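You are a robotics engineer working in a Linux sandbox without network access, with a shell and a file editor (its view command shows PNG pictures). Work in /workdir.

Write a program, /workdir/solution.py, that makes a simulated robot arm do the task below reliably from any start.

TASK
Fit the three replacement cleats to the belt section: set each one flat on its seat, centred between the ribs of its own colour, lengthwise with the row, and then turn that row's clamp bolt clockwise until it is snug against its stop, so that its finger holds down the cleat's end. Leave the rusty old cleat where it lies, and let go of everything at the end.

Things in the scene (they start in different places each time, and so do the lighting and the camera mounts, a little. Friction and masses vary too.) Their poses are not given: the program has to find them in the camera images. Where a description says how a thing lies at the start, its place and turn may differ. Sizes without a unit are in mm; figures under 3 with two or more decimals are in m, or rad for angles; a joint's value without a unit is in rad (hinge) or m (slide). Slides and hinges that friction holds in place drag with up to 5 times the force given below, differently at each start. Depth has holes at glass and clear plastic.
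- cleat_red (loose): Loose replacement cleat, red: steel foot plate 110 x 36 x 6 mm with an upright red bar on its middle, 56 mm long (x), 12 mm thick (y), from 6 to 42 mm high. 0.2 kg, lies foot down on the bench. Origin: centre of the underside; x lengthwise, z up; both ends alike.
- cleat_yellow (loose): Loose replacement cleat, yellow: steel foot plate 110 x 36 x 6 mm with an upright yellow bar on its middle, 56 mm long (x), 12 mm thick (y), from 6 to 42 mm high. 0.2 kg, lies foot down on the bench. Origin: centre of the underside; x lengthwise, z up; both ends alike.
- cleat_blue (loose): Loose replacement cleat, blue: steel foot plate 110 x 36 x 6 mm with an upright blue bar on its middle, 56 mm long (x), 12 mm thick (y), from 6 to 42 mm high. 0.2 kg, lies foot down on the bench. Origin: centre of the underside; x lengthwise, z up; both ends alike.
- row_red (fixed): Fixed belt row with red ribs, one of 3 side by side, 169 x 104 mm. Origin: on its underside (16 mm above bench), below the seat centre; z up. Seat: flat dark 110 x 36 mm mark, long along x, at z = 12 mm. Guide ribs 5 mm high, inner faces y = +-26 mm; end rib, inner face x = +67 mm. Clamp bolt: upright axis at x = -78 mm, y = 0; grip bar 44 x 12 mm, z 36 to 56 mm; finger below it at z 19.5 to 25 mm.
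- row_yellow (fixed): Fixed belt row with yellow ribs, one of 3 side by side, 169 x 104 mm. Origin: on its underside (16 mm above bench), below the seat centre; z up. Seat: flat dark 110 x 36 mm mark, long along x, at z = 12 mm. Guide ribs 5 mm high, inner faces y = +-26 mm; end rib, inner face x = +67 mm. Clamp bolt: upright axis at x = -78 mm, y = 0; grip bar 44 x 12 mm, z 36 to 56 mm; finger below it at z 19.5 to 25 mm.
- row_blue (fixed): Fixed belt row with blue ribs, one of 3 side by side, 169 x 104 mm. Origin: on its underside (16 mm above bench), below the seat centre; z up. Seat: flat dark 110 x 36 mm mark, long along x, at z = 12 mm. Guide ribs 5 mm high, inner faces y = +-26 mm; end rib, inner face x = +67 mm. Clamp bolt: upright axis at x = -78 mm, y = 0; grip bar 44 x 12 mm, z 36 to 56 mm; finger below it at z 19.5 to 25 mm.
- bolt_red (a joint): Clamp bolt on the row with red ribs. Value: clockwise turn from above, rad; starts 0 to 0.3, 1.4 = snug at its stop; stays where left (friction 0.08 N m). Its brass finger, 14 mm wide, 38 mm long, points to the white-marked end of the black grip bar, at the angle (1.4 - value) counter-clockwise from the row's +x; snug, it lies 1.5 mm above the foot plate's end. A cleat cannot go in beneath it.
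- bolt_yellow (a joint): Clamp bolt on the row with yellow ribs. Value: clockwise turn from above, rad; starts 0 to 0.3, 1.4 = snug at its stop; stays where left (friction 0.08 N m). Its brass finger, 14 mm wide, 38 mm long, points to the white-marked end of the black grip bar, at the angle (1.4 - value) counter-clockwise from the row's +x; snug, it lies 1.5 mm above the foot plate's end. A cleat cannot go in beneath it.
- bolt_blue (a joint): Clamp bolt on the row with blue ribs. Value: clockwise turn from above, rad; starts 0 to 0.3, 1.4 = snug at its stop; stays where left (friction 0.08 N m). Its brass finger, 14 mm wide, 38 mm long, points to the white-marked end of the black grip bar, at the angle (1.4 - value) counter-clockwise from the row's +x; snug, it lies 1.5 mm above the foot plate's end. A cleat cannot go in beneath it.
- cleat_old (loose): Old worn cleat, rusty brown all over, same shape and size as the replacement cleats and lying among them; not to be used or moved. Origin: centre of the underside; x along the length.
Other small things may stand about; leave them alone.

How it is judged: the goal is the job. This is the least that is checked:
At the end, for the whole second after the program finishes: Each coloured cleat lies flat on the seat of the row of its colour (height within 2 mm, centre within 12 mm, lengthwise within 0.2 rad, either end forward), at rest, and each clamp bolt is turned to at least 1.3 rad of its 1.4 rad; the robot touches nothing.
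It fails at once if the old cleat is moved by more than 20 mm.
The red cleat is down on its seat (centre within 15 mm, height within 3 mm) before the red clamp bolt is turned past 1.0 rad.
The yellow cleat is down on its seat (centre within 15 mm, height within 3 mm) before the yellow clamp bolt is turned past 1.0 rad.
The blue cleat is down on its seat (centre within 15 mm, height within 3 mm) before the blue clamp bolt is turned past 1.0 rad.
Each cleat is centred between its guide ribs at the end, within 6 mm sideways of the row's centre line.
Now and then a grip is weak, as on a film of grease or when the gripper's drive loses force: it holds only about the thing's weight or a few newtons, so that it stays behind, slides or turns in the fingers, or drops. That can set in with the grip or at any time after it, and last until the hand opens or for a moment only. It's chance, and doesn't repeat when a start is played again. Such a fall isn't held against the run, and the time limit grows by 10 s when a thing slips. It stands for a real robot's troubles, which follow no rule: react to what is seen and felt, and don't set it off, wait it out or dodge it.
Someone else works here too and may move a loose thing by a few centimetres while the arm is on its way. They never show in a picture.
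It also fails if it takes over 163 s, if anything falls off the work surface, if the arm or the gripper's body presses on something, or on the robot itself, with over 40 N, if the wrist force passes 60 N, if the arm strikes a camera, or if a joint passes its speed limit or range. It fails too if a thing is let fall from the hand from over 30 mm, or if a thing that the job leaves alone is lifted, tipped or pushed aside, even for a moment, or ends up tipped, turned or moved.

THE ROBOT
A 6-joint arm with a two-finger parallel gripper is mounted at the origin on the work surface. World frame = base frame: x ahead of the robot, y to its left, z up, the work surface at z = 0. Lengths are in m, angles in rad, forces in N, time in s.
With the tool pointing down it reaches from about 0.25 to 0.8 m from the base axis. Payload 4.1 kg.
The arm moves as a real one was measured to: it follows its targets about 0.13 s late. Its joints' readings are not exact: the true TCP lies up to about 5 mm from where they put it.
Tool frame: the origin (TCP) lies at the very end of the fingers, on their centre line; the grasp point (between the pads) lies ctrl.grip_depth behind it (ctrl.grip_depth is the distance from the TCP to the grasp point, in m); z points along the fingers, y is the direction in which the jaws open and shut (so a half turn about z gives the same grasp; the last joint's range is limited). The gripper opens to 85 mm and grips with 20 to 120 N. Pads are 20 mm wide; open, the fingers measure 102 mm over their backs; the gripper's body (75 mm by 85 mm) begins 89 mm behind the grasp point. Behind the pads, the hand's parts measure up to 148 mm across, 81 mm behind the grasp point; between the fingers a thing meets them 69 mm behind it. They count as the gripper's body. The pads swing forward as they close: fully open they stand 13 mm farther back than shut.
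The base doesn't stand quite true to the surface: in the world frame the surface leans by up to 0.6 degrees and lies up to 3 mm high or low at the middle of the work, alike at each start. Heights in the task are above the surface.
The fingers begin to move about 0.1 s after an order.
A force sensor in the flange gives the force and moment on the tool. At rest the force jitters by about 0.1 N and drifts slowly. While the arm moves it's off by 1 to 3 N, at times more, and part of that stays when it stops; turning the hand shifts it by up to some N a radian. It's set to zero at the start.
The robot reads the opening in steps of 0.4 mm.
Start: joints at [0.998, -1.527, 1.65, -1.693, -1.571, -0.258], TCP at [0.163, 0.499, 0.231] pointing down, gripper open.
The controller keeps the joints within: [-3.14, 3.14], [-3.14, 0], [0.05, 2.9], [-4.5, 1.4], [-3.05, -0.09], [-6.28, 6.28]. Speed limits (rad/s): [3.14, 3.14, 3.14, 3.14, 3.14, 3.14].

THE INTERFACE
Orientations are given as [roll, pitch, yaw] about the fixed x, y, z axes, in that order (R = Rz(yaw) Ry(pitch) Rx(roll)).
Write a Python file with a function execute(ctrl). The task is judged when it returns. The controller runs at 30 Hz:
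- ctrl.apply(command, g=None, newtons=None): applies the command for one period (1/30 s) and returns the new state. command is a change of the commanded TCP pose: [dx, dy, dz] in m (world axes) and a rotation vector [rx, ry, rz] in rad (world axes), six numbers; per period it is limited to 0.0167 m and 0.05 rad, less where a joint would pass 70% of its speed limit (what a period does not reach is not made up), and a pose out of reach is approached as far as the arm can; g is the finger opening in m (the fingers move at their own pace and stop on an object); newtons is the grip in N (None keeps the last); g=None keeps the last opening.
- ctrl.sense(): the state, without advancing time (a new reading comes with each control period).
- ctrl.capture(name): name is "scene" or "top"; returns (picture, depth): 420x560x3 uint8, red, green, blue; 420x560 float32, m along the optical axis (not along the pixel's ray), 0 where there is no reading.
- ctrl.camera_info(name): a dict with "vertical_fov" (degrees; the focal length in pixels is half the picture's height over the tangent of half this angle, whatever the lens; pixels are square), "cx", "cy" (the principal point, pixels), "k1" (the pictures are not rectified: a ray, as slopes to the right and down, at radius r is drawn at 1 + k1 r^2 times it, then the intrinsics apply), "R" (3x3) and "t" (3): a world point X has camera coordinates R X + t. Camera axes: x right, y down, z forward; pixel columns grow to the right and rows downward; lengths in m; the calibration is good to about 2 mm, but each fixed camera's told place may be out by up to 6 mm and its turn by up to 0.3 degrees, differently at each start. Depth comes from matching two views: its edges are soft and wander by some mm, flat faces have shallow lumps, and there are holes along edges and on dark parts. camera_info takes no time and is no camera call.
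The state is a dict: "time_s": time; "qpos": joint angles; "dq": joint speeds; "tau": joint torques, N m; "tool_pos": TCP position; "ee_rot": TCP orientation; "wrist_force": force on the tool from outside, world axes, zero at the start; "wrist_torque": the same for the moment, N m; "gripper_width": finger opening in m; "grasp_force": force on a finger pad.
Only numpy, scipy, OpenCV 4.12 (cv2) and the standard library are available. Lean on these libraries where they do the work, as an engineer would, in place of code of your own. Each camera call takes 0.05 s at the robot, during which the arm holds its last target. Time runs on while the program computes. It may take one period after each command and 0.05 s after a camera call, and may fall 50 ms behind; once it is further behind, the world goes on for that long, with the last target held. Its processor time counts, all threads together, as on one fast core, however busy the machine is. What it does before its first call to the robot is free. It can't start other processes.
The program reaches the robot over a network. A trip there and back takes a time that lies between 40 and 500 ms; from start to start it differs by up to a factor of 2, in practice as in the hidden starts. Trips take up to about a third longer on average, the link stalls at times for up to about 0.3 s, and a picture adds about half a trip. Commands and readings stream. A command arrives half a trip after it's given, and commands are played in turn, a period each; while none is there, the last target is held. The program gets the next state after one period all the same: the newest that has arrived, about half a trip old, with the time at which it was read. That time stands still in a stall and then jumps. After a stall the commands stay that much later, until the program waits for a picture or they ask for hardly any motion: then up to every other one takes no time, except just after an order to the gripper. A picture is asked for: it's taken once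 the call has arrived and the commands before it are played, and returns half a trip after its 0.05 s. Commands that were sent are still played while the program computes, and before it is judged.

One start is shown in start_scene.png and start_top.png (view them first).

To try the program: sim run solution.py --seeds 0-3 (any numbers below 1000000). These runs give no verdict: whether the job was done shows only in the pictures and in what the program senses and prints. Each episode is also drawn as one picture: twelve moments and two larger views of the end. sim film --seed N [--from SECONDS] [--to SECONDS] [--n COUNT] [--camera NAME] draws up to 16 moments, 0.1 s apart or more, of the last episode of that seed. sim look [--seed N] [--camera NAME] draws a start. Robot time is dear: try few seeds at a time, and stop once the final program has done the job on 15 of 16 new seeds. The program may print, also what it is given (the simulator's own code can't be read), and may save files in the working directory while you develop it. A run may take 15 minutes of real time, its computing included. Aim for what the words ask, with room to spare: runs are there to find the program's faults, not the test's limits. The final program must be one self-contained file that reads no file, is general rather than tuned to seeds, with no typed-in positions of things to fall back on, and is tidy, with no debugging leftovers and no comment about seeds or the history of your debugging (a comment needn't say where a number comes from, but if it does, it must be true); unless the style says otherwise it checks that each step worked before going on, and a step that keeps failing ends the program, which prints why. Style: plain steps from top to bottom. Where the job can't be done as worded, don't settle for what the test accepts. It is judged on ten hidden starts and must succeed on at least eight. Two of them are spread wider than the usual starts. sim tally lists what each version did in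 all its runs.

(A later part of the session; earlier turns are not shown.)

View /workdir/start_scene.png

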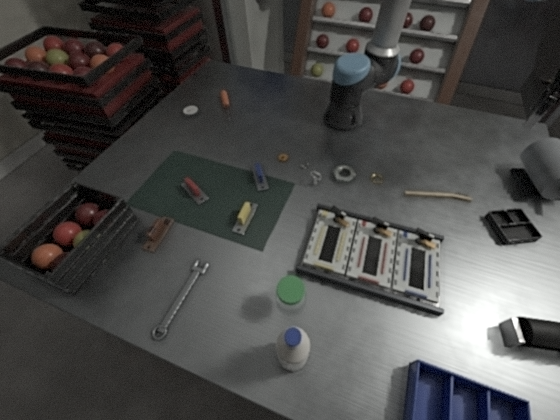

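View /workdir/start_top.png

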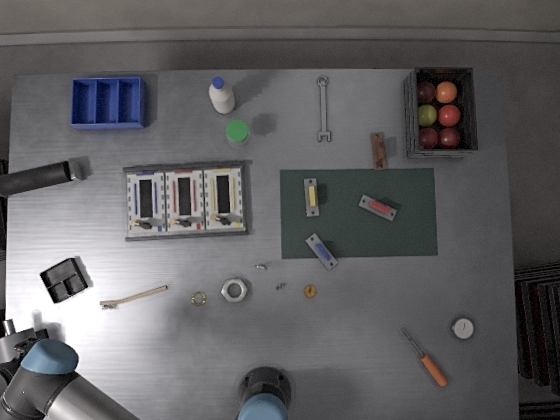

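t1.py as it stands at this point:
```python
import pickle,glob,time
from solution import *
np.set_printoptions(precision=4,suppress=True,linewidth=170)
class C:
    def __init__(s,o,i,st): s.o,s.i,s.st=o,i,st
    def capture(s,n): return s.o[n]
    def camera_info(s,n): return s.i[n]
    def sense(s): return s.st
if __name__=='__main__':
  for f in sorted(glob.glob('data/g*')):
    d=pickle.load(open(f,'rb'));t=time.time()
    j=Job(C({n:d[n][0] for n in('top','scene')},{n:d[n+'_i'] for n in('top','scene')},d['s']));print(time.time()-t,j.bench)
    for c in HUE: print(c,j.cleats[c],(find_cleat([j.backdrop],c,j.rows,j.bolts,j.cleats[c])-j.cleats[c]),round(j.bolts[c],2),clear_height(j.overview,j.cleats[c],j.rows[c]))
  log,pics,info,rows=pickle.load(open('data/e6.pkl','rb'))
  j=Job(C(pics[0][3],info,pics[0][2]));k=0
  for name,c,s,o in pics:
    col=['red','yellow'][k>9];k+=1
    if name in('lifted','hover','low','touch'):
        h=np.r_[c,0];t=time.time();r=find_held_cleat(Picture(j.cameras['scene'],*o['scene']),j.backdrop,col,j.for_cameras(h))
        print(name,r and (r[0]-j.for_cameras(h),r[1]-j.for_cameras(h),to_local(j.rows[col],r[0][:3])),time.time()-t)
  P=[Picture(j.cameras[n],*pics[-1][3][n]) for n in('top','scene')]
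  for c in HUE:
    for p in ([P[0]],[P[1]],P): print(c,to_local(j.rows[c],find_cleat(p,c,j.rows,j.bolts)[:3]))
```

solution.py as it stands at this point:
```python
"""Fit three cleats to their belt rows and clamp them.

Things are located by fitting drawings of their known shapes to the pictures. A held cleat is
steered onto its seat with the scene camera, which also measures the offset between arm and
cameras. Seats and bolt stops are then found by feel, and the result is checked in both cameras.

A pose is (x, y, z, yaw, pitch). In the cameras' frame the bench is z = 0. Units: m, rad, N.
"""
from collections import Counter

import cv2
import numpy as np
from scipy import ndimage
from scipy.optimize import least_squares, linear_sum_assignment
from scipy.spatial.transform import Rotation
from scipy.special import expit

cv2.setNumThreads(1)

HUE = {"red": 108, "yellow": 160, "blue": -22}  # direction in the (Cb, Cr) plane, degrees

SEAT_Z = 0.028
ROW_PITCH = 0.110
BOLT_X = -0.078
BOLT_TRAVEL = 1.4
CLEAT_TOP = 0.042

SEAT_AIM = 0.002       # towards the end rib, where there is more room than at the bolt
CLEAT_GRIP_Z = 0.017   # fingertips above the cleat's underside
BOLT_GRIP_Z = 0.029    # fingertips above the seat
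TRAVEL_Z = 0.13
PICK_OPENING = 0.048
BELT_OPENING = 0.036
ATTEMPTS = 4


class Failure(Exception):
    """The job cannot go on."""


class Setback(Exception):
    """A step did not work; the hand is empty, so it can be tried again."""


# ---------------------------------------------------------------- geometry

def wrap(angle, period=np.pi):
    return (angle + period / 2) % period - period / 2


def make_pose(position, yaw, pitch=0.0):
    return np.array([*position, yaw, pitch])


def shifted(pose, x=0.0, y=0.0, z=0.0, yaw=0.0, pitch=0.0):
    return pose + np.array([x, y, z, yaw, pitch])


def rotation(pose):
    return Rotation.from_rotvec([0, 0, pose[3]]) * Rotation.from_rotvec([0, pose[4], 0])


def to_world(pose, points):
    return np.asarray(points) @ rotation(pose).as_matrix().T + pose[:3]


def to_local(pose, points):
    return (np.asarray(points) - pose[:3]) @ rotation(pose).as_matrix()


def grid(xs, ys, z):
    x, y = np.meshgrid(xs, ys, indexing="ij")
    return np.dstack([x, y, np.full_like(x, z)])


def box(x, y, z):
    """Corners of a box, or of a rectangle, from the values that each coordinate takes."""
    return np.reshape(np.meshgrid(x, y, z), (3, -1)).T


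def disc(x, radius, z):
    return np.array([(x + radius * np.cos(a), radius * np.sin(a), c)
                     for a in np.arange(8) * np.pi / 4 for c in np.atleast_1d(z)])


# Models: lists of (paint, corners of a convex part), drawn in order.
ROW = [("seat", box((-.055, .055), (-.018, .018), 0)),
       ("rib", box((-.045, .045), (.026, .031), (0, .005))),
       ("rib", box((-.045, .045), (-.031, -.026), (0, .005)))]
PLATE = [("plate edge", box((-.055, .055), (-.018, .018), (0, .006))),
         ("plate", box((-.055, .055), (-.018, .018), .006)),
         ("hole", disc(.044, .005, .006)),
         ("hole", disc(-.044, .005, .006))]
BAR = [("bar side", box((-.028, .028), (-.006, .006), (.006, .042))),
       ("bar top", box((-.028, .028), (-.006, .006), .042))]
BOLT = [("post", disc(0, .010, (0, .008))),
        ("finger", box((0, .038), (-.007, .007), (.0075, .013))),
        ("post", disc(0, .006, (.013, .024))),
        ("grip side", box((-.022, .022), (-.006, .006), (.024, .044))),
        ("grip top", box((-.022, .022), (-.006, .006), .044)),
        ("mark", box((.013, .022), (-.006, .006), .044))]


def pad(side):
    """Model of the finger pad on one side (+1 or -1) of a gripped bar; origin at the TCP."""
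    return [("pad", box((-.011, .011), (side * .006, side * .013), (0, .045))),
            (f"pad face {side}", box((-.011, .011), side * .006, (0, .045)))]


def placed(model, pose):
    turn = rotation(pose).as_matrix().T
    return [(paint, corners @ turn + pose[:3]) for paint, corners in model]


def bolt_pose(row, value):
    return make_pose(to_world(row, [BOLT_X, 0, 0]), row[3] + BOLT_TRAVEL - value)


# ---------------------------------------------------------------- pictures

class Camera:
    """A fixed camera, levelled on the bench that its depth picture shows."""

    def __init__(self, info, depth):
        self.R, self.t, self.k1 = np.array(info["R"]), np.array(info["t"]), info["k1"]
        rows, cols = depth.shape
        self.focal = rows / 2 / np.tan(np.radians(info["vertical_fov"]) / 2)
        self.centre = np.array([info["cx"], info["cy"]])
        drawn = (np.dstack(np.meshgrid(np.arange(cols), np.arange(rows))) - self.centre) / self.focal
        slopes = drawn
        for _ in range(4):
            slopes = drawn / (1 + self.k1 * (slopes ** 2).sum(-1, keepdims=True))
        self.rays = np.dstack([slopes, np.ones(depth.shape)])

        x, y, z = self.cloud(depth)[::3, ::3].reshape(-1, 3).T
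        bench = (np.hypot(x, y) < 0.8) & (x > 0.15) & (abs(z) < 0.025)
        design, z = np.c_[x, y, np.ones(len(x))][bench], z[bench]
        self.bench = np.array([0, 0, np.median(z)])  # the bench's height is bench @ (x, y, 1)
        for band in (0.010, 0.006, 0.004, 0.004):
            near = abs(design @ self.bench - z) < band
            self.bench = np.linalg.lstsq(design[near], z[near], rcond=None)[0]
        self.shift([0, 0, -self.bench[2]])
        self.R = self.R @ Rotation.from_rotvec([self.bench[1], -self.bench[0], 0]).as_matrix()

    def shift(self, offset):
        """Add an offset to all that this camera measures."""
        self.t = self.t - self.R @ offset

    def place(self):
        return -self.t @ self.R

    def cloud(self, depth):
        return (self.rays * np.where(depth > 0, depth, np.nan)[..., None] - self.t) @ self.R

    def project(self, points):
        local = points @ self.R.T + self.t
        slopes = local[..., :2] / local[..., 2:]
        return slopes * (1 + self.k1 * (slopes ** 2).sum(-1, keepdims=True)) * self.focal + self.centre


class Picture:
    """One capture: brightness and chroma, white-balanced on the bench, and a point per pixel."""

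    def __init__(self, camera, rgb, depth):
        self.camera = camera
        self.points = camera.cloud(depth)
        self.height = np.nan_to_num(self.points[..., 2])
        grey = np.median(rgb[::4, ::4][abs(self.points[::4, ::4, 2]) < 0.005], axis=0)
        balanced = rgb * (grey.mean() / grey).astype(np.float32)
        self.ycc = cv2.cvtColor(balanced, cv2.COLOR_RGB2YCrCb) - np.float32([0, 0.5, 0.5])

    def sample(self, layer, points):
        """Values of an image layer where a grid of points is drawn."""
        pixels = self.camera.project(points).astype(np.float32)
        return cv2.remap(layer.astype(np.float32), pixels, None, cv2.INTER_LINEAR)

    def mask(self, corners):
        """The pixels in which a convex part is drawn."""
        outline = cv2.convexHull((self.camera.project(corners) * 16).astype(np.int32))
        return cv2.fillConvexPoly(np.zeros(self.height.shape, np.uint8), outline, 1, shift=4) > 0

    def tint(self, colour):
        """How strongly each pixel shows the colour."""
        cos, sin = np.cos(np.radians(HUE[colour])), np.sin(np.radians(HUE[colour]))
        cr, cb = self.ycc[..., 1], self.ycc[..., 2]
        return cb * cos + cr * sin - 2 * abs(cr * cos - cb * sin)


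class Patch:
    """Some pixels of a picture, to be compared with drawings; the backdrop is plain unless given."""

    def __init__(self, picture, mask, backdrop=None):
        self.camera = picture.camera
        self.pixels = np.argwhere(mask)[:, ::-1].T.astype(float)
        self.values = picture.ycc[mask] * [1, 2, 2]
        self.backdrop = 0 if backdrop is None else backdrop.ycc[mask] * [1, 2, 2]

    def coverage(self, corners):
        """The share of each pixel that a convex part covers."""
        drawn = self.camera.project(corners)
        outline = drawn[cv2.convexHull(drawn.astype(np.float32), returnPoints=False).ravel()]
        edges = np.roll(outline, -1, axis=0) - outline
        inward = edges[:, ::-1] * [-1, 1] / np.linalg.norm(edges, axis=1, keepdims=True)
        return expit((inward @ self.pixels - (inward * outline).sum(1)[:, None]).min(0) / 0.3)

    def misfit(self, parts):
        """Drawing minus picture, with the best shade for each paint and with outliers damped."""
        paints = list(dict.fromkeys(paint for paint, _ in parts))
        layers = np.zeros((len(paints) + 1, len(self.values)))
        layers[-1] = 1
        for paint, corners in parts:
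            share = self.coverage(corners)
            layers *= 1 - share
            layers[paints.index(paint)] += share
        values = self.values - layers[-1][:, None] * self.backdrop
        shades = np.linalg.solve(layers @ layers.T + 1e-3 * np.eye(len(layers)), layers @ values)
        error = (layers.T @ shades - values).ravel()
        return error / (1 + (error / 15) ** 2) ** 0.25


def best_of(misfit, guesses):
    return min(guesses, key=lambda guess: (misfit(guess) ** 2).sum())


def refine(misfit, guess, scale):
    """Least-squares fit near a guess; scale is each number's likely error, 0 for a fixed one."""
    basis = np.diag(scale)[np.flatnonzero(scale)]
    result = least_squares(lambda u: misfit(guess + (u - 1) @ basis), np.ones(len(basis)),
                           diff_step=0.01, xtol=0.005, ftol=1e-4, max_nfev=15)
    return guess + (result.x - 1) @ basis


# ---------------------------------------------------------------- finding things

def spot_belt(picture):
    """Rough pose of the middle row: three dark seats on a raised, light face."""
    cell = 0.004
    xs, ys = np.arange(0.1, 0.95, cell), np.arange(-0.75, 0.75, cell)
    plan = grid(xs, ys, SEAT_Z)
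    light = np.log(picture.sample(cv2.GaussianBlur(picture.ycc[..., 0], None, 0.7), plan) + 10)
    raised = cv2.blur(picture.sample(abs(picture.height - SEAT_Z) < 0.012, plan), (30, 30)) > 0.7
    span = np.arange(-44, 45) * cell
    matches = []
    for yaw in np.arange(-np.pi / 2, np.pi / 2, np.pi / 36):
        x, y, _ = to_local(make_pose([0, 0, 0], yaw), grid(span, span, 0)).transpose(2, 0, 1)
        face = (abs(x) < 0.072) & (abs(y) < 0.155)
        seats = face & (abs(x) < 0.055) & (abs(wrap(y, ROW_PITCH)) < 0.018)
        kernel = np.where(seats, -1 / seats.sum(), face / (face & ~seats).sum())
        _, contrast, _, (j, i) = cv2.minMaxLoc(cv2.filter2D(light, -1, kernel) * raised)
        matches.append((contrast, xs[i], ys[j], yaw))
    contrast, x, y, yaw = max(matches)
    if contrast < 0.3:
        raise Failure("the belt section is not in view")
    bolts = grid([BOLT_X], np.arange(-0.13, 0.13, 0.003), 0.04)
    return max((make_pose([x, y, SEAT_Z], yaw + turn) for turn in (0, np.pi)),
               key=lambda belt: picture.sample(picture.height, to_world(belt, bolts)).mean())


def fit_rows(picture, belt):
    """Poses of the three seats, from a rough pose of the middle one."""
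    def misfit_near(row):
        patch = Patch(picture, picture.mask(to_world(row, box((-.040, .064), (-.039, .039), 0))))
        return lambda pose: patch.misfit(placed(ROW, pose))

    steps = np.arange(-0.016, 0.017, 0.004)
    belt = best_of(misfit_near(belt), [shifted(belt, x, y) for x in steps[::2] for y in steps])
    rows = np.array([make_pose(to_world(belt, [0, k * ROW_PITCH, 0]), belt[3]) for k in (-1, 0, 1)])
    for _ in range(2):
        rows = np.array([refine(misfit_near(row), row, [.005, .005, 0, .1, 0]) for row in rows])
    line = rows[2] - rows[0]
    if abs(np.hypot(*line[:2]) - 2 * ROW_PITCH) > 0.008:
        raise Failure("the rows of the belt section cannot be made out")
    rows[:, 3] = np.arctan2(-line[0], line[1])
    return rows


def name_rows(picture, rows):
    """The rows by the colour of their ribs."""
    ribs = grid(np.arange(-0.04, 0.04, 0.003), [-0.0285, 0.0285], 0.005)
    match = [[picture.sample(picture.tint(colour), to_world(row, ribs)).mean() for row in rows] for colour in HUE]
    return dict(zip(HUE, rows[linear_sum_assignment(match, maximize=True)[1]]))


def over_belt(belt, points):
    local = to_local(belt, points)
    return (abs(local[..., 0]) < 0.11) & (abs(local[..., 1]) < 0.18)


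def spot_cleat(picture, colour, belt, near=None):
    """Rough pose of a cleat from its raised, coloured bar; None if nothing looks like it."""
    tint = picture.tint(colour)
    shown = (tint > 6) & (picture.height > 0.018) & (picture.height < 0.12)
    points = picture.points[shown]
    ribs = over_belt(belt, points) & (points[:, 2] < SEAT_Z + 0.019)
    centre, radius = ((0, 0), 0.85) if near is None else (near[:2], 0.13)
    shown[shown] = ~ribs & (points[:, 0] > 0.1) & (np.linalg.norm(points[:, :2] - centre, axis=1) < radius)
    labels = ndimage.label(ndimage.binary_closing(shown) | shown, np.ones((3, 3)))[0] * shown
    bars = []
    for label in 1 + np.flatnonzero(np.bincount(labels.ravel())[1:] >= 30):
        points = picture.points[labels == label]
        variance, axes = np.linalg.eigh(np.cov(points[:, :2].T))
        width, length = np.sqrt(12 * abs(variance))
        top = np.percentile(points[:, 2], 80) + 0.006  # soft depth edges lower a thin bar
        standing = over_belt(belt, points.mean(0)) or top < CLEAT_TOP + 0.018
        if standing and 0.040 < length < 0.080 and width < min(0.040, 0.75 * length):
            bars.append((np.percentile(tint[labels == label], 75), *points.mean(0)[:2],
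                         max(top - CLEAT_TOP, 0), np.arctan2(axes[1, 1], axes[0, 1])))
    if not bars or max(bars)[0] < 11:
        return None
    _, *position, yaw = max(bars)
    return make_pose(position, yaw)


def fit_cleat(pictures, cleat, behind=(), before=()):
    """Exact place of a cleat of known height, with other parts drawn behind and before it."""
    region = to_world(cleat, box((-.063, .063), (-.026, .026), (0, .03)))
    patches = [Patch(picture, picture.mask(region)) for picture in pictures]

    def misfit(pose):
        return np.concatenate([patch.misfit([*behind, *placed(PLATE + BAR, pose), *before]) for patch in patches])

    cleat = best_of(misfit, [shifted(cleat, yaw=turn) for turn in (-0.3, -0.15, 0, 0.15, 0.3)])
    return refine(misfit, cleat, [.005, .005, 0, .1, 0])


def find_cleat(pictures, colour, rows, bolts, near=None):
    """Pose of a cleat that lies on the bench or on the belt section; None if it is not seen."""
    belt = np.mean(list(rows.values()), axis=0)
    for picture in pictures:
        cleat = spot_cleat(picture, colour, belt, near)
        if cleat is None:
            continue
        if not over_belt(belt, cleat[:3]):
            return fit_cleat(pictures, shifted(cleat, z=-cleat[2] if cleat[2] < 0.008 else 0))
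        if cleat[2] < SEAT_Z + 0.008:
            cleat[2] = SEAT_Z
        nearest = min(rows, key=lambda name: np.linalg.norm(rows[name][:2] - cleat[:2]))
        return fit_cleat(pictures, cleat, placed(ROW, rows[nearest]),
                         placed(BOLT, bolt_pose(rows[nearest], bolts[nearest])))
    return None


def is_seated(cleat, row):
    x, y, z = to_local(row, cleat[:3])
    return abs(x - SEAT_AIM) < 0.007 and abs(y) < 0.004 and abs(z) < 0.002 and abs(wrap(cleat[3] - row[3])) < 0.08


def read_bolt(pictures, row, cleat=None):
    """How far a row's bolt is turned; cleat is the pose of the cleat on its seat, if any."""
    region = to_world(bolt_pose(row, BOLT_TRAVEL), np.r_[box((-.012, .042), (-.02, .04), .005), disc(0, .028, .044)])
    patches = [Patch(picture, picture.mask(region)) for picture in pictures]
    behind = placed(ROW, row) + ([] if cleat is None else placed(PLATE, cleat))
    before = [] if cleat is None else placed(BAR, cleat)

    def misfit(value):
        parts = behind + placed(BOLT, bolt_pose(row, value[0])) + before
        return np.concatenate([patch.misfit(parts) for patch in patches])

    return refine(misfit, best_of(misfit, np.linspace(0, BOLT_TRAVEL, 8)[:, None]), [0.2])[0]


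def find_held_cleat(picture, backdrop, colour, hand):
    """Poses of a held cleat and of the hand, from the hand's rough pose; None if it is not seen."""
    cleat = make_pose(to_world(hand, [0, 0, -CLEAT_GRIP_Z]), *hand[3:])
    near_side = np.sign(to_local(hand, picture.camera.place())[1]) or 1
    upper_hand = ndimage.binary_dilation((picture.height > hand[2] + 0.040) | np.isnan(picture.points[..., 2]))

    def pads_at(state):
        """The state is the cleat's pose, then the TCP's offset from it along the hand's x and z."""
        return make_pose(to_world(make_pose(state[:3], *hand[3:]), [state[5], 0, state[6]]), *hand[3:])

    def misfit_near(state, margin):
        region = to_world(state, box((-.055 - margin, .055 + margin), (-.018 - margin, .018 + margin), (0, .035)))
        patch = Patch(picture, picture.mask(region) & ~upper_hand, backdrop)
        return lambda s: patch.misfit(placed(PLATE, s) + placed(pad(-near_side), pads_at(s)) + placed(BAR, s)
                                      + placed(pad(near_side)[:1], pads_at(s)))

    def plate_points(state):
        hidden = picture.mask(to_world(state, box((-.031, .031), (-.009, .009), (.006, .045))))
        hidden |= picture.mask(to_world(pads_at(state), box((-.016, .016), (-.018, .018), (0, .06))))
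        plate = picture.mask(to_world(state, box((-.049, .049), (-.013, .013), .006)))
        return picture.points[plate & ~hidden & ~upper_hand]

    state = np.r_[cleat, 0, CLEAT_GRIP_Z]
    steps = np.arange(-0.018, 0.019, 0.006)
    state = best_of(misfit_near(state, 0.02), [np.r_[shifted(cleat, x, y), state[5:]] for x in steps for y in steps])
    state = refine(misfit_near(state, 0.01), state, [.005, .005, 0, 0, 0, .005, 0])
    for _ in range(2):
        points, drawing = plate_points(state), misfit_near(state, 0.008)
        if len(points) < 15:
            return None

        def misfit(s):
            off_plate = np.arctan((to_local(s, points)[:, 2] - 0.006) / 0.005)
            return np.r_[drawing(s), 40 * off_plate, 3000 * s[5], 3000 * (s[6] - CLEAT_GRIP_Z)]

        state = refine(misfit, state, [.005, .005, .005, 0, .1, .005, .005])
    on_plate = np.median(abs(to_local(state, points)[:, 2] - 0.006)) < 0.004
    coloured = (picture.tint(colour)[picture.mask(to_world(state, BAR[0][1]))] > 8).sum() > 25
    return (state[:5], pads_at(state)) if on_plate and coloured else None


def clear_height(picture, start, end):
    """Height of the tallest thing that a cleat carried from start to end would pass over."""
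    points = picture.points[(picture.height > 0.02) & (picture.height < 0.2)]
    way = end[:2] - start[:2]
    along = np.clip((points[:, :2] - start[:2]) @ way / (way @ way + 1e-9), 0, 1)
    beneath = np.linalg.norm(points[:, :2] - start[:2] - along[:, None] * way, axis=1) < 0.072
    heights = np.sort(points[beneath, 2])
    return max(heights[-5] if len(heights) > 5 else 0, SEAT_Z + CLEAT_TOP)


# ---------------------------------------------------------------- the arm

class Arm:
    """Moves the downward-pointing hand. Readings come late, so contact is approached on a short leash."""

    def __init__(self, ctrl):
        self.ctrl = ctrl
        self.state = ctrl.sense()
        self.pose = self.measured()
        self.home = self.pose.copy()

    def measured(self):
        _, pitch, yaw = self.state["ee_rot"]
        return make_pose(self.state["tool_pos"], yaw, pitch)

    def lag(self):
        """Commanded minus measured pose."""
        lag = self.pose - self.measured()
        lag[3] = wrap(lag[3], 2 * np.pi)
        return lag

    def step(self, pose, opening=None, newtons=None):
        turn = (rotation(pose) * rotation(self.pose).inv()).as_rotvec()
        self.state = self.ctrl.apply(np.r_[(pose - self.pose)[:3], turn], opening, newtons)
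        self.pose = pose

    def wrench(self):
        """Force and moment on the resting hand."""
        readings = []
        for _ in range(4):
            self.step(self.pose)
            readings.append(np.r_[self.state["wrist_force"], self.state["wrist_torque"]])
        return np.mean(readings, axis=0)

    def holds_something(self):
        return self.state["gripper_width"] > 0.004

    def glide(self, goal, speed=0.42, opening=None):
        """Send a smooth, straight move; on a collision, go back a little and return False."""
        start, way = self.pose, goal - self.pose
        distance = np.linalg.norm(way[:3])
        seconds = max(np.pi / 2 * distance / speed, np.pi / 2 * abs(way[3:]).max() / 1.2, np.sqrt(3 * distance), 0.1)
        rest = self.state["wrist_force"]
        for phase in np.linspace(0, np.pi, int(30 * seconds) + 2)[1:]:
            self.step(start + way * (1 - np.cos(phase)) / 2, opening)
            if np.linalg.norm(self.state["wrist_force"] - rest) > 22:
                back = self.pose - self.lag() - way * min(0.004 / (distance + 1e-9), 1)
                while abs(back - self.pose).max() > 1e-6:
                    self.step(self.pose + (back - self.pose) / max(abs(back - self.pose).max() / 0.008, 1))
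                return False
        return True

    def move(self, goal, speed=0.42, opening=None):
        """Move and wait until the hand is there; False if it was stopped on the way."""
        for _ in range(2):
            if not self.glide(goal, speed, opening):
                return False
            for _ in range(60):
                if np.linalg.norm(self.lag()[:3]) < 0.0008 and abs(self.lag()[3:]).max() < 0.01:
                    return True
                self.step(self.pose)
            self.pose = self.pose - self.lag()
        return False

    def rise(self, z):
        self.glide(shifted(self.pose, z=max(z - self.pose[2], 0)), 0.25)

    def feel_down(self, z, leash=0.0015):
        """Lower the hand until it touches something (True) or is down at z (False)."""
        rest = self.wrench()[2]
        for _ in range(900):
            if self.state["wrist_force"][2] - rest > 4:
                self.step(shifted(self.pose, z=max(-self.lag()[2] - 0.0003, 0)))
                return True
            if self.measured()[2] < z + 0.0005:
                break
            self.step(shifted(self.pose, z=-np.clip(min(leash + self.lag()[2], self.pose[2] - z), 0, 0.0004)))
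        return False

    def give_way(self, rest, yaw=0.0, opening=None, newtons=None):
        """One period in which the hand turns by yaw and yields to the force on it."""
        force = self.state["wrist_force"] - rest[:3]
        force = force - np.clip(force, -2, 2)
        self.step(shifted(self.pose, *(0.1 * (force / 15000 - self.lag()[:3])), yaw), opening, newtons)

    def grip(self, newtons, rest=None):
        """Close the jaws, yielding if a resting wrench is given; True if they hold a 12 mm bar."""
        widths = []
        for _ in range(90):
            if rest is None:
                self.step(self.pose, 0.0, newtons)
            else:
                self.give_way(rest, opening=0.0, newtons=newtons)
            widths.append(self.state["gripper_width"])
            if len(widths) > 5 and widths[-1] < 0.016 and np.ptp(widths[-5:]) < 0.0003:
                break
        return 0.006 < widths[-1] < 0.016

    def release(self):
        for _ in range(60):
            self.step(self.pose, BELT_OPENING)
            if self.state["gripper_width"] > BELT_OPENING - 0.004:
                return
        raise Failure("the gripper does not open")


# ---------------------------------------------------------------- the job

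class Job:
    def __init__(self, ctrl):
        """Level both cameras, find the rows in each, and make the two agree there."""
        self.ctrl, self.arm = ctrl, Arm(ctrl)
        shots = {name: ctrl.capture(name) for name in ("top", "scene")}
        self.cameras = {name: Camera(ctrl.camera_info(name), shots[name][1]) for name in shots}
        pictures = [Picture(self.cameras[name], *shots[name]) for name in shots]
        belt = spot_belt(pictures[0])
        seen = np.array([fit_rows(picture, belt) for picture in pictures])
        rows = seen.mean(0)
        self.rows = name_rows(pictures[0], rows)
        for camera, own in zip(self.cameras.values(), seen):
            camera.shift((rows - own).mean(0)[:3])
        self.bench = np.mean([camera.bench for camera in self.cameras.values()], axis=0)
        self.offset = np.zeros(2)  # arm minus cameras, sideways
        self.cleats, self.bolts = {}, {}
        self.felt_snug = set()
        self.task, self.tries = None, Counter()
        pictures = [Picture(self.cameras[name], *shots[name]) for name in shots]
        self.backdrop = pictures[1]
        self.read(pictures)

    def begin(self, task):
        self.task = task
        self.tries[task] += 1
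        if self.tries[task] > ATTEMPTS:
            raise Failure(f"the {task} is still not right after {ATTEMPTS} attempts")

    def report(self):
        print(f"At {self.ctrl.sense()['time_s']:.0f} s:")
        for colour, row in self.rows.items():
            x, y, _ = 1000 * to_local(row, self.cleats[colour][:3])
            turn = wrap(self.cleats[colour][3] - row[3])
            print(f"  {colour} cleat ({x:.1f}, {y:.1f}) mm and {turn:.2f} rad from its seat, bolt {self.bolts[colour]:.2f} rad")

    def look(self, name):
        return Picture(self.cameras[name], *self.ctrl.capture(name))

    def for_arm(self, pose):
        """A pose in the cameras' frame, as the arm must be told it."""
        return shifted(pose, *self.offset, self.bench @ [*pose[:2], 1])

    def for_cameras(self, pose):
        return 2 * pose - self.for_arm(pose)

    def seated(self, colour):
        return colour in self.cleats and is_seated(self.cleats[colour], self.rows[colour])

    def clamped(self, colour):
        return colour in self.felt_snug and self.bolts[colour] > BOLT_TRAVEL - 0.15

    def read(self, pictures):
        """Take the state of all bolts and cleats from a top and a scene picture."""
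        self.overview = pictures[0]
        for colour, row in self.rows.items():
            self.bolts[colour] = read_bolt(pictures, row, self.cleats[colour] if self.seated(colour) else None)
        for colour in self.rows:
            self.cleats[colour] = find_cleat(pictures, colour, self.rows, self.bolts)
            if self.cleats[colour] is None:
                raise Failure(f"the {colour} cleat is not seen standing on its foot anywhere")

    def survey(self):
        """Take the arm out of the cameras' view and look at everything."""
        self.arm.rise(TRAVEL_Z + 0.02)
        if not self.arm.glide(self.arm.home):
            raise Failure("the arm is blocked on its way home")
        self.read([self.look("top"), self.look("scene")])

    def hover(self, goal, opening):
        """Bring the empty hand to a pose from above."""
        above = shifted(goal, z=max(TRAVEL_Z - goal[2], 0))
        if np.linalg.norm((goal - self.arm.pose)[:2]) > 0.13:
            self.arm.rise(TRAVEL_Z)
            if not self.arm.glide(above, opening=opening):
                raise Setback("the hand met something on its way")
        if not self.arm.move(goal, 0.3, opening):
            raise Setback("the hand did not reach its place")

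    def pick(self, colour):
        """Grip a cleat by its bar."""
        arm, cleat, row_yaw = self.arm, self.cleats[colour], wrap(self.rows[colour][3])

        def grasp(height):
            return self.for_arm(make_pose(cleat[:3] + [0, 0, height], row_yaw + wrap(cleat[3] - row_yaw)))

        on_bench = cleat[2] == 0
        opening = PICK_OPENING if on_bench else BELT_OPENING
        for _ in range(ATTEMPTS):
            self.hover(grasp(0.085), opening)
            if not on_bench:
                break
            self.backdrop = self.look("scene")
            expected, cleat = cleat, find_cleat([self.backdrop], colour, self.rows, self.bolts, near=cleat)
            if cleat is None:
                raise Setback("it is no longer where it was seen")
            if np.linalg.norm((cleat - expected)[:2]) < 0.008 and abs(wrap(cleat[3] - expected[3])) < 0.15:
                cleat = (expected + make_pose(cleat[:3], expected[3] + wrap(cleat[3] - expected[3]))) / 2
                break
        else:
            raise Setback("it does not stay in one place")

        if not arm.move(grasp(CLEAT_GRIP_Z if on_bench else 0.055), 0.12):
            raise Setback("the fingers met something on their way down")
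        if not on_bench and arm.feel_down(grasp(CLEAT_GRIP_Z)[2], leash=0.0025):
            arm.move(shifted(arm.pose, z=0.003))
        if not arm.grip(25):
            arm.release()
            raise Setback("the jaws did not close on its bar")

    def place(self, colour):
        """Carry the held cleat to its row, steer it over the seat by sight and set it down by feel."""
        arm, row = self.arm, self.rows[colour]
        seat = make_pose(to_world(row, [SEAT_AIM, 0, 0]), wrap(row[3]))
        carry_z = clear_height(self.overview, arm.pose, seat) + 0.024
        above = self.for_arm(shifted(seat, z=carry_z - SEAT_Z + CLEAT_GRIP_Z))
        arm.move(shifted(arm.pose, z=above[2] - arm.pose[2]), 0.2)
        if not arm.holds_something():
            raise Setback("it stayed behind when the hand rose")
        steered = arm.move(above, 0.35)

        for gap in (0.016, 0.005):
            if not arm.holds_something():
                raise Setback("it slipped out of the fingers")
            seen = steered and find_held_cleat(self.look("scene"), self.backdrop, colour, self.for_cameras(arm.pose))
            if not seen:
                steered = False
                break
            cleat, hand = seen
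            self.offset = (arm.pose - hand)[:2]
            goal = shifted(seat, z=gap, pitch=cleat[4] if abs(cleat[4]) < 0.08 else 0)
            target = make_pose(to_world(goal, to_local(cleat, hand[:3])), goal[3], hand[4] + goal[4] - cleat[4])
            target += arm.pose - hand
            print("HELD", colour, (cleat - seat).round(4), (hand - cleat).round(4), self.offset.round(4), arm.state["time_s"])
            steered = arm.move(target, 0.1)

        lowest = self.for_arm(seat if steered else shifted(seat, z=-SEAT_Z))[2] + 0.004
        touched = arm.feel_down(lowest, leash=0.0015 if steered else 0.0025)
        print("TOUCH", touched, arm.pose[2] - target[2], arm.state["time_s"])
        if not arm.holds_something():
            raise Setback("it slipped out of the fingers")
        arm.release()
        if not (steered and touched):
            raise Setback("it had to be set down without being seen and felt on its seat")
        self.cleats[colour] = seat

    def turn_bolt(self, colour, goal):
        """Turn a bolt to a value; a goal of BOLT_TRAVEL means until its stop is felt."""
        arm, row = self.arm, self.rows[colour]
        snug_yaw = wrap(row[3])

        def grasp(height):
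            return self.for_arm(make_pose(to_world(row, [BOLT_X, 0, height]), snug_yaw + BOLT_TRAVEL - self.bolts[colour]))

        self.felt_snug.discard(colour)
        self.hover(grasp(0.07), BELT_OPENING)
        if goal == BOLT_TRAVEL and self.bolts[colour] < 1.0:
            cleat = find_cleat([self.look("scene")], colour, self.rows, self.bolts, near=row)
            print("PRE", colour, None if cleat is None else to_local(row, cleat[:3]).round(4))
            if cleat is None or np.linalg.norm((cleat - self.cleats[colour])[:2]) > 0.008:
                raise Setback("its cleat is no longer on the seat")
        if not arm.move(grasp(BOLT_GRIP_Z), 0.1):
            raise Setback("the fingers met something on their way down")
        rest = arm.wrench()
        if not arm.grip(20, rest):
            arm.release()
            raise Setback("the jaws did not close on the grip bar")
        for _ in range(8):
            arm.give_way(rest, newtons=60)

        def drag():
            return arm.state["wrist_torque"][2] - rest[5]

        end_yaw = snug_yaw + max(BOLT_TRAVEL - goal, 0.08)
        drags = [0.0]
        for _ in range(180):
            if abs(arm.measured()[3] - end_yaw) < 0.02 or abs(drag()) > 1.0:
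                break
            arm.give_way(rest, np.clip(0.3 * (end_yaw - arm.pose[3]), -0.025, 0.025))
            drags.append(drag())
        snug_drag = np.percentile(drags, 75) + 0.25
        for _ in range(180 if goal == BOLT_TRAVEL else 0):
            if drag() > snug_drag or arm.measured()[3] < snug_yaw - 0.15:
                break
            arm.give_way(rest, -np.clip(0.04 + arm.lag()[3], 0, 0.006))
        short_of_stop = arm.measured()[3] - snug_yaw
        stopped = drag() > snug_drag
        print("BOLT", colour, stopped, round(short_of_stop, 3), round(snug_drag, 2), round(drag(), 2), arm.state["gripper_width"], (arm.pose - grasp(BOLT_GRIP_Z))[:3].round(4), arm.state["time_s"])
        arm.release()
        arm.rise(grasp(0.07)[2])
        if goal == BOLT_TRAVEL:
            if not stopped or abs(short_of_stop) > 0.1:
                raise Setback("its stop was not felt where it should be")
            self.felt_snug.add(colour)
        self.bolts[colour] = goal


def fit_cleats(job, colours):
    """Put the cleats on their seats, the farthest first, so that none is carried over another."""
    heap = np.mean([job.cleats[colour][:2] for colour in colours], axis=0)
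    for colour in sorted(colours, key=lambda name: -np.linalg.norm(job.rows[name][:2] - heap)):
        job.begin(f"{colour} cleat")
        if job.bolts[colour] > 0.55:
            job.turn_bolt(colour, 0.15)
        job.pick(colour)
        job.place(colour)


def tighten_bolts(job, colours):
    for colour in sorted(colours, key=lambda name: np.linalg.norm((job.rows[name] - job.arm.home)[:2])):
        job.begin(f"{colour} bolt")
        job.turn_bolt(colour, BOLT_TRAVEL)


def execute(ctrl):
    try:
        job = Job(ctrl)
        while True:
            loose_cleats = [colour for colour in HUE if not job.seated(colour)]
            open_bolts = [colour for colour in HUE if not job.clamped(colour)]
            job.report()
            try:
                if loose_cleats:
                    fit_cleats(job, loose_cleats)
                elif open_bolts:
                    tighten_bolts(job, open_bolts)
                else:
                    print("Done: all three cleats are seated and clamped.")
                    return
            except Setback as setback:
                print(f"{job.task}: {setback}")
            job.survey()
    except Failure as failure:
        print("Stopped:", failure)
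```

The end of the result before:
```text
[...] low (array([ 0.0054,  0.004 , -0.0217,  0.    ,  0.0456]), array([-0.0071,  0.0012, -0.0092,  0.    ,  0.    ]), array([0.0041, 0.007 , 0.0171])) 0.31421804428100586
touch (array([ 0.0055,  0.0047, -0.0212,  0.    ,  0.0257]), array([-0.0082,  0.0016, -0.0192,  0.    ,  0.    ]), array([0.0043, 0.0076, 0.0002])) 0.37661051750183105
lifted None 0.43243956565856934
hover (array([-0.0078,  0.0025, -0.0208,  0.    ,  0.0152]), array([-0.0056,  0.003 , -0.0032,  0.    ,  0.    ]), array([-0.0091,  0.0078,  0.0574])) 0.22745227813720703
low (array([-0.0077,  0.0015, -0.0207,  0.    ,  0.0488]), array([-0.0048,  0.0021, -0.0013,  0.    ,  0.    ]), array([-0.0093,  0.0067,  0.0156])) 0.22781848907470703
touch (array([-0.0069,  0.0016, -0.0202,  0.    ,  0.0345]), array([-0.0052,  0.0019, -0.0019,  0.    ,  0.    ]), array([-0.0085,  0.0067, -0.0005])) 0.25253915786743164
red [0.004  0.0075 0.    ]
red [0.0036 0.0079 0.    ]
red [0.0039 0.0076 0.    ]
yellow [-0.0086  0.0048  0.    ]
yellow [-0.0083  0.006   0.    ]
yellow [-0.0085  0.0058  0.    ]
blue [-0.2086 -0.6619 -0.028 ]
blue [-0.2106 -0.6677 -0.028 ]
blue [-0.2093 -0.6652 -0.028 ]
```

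```bash
cd /workdir; python3 - <<'E'
s=open('solution.py').read()
s=s.replace('''        """The state is the cleat's pose, then the TCP's offset from it along the hand's x and z."""
        return make_pose(to_world(make_pose(state[:3], *hand[3:]), [state[5], 0, state[6]]), *hand[3:])''','''        """The state is the cleat's pose, then how far along the bar the pads sit."""
        return make_pose(to_world(make_pose([*state[:2], hand[2]], hand[3]), [state[5], 0, 0]), *hand[3:])''')
s=s.replace('np.r_[cleat, 0, CLEAT_GRIP_Z]','np.r_[cleat, 0]').replace('np.r_[shifted(cleat, x, y), state[5:]]','np.r_[shifted(cleat, x, y), 0]')
s=s.replace('[.005, .005, 0, 0, 0, .005, 0]','[.005, .005, 0, 0, 0, .005]').replace(', 3000 * s[5], 3000 * (s[6] - CLEAT_GRIP_Z)]',', 3000 * s[5]]').replace('0, .1, .005, .005])','0, .1, .005])')
s=s.replace('''            self.backdrop = self.look("scene")
            expected, cleat = cleat, find_cleat([self.backdrop],''','''            expected, cleat = cleat, find_cleat([self.look("scene")],''')
open('solution.py','w').write(s)
E
OMP_NUM_THREADS=1 python3 t1.py | tail -17 | head -8
cat > rec_tail.py <<'E'

_execute=execute
def execute(ctrl):
    import pickle,os,time
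    class W:
        def __init__(s): s.log=[];s.pics=[];s.grip_depth=ctrl.grip_depth
        def apply(s,*a): r=ctrl.apply(*a);s.log.append((a,r));return r
        def sense(s): return ctrl.sense()
        def camera_info(s,n): return ctrl.camera_info(n)
        def capture(s,n): r=ctrl.capture(n);s.pics.append((n,ctrl.sense(),r));return r
    w=W()
    try: _execute(w)
    finally:
        f='data/r%d.pkl'%(int(time.time()*10)%1000000);print(f)
        pickle.dump((w.log,w.pics,{n:ctrl.camera_info(n) for n in('top','scene')}),open(f,'wb'))
E
cat solution.py rec_tail.py > rec.py; sim run rec.py --seeds 0-1
```

```text
lifted None 0.3950986862182617
hover (array([ 0.0048,  0.0041, -0.0217,  0.    ,  0.0219]), array([-0.0055,  0.0017,  0.    ,  0.    ,  0.    ]), array([0.0035, 0.0071, 0.0592])) 0.21596288681030273
low (array([ 0.0055,  0.004 , -0.0218,  0.    ,  0.0444]), array([-0.0065,  0.0013,  0.    ,  0.    ,  0.    ]), array([0.0042, 0.0069, 0.0171])) 0.22767162322998047
touch (array([ 0.0054,  0.0047, -0.0212,  0.    ,  0.0251]), array([-0.0061,  0.0021,  0.    ,  0.    ,  0.    ]), array([0.0043, 0.0076, 0.0001])) 0.23169732093811035
lifted None 0.3549635410308838
hover (array([-0.0078,  0.0023, -0.0207,  0.    ,  0.0152]), array([-0.0054,  0.0029,  0.    ,  0.    ,  0.    ]), array([-0.0091,  0.0076,  0.0575])) 0.2170262336730957
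low (array([-0.0077,  0.0014, -0.0206,  0.    ,  0.0491]), array([-0.0047,  0.0021,  0.    ,  0.    ,  0.    ]), array([-0.0093,  0.0067,  0.0156])) 0.22876358032226562
touch (array([-0.0069,  0.0015, -0.0201,  0.    ,  0.0349]), array([-0.0051,  0.0019,  0.    ,  0.    ,  0.    ]), array([-0.0084,  0.0066, -0.0004])) 0.29205775260925293
seed 0: ran (89.96 s, 3.73 s of it while the program computed)
  peaks (forces smoothed over 0.04 s; joint_speed as a share of its limit): {'wrist_N': 44.44, 'joint_speed': 0.47}
  printed:
    At 1 s:
      red cleat (-8.2, -347.6) mm and -1.49 rad from its seat, bolt 0.18 rad
      yellow cleat (52.9, -504.7) mm and 0.63 rad from its seat, bolt 0.20 rad
      blue cleat (114.0, -825.6) mm and -0.39 rad from its seat, bolt 0.20 rad
    HELD blue [ 0.0057 -0.0068  0.0693  0.      0.0429] [ 0.0008 -0.0002  0.0137  0.     -0.0429] [-0.0066  0.007 ] 13.1083
    TOUCH True -0.014779131593624519 17.1417
    blue cleat: it had to be set down without being seen and felt on its seat
    At 21 s:
      red cleat (-8.2, -347.6) mm and -1.49 rad from its seat, bolt 0.17 rad
      yellow cleat (52.9, -504.7) mm and 0.63 rad from its seat, bolt 0.20 rad
      blue cleat (0.4, 3.1) mm and -0.00 rad from its seat, bolt 0.20 rad
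    HELD red [-0.0011  0.0039  0.0605  0.     -0.1735] [ 0.0097 -0.0024  0.0224  0.      0.1735] [-0.0152  0.0056] 32.025
    TOUCH True -0.010087345201589201 36.0
    red cleat: it had to be set down without being seen and felt on its seat
    At 40 s:
      red cleat (4.8, -1.1) mm and -0.00 rad from its seat, bolt 0.15 rad
      yellow cleat (53.0, -504.5) mm and 0.63 rad from its seat, bolt 0.20 rad
      blue cleat (0.5, 3.1) mm and -0.00 rad from its seat, bolt 0.20 rad
    HELD yellow [-0.0032  0.0023  0.0649  0.     -0.022 ] [-0.0102  0.0026  0.0179  0.      0.022 ] [-0.0018  0.0008] 50.5167
    HELD yellow [ 0.0032 -0.0003  0.0139  0.     -0.0484] [-0.008   0.002   0.02    0.      0.0484] [-0.0072  0.0016] 52.0583
    TOUCH True -0.009763371422914481 55.1833
    At 59 s:
      red cleat (4.9, -1.1) mm and 0.00 rad from its seat, bolt 0.15 rad
      yellow cleat (0.7, -0.9) mm and 0.00 rad from its seat, bolt 0.18 rad
      blue cleat (0.4, 3.1) mm and -0.00 rad from its seat, bolt 0.20 rad
    PRE blue [0.0005 0.0034 0.    ]
    BOLT blue True 0.001 0.36 0.37 0.006516 [0.0032 0.0019 0.0011] 66.7083
    PRE red [ 0.0051 -0.0012  0.    ]
    BOLT red True -0.027 0.53 0.63 0.006516 [0.0042 0.0009 0.0013] 75.4167
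    PRE yellow [-0.001  -0.0014  0.    ]
    BOLT yellow True -0.014 0.36 0.38 0.006516 [ 0.0054 -0.0004  0.0014] 84.05
    At 89 s:
      red cleat (5.5, -1.1) mm and 0.00 rad from its seat, bolt 1.40 rad
      yellow cleat (0.9, -0.8) mm and 0.00 rad from its seat, bolt 1.40 rad
      blue cleat (1.4, 3.2) mm and -0.01 rad from its seat, bolt 1.36 rad
    Done: all three cleats are seated and clamped.
    data/r199775.pkl
seed 1: ran (78.0 s, 3.37 s of it while the program computed)
  peaks (forces smoothed over 0.04 s; joint_speed as a share of its limit): {'wrist_N': 29.49, 'joint_speed': 0.43}
  printed:
    At 1 s:
      red cleat (-156.5, -502.0) mm and -0.40 rad from its seat, bolt 0.29 rad
      yellow cleat (-303.7, -590.5) mm and 0.61 rad from its seat, bolt 0.02 rad
      blue cleat (-209.2, -665.0) mm and -0.56 rad from its seat, bolt 0.18 rad
    HELD yellow [-0.0046  0.0029  0.0673  0.      0.0266] [ 0.0003  0.0001  0.0157  0.     -0.0266] [ 0.0043 -0.0029] 11.6667
    HELD yellow [-0.0008 -0.0005  0.0156  0.      0.0356] [ 0.0001  0.      0.0161  0.     -0.0356] [ 0.0053 -0.0023] 13.225
    TOUCH True -0.0056000362072979246 15.4667
    HELD blue [ 0.002  -0.0003  0.0691  0.      0.0175] [-0.0012 -0.0003  0.0139  0.     -0.0175] [ 0.0045 -0.0017] 26.95
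    HELD blue [ 0.001  -0.0009  0.0156  0.      0.0299] [-0.0022 -0.0005  0.0143  0.     -0.0299] [ 0.0046 -0.0006] 28.45
    TOUCH True -0.005036750475626753 30.55
    HELD red [0.001  0.0016 0.0689 0.     0.0408] [-0.0025 -0.0006  0.0141  0.     -0.0408] [ 0.0061 -0.0016] 40.6667
    HELD red [-0.      0.0001  0.0158  0.      0.0584] [-0.0035 -0.0008  0.0144  0.     -0.0584] [ 0.0071 -0.0015] 42.2583
    TOUCH True -0.0045499882099943045 44.3083
    At 49 s:
      red cleat (2.2, -0.5) mm and -0.00 rad from its seat, bolt 0.32 rad
      yellow cleat (4.2, -1.3) mm and -0.01 rad from its seat, bolt 0.03 rad
      blue cleat (1.1, 0.6) mm and -0.00 rad from its seat, bolt 0.21 rad
    PRE yellow [ 0.0038 -0.001   0.    ]
    BOLT yellow True -0.026 0.61 0.65 0.007602 [-0.0031 -0.0001  0.0006] 56.25
    PRE blue [0.0008 0.0007 0.    ]
    BOLT blue True -0.042 0.63 0.72 0.007602 [-0.0018 -0.0002  0.0005] 64.3917
    PRE red [ 0.0024 -0.0008  0.    ]
    BOLT red True -0.035 0.59 0.6 0.007602 [-0.0008 -0.0004  0.0005] 72.0667
    At 77 s:
      red cleat (2.6, -0.5) mm and 0.00 rad from its seat, bolt 1.37 rad
      yellow cleat (4.5, -1.6) mm and 0.00 rad from its seat, bolt 1.34 rad
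      blue cleat (1.5, 0.3) mm and 0.00 rad from its seat, bolt 1.34 rad
    Done: all three cleats are seated and clamped.
    data/r199576.pkl
seed 0 drawn, picture: /workdir/pics/film_9_0.png
seed 1 drawn, picture: /workdir/pics/film_9_1.png
2 run
```

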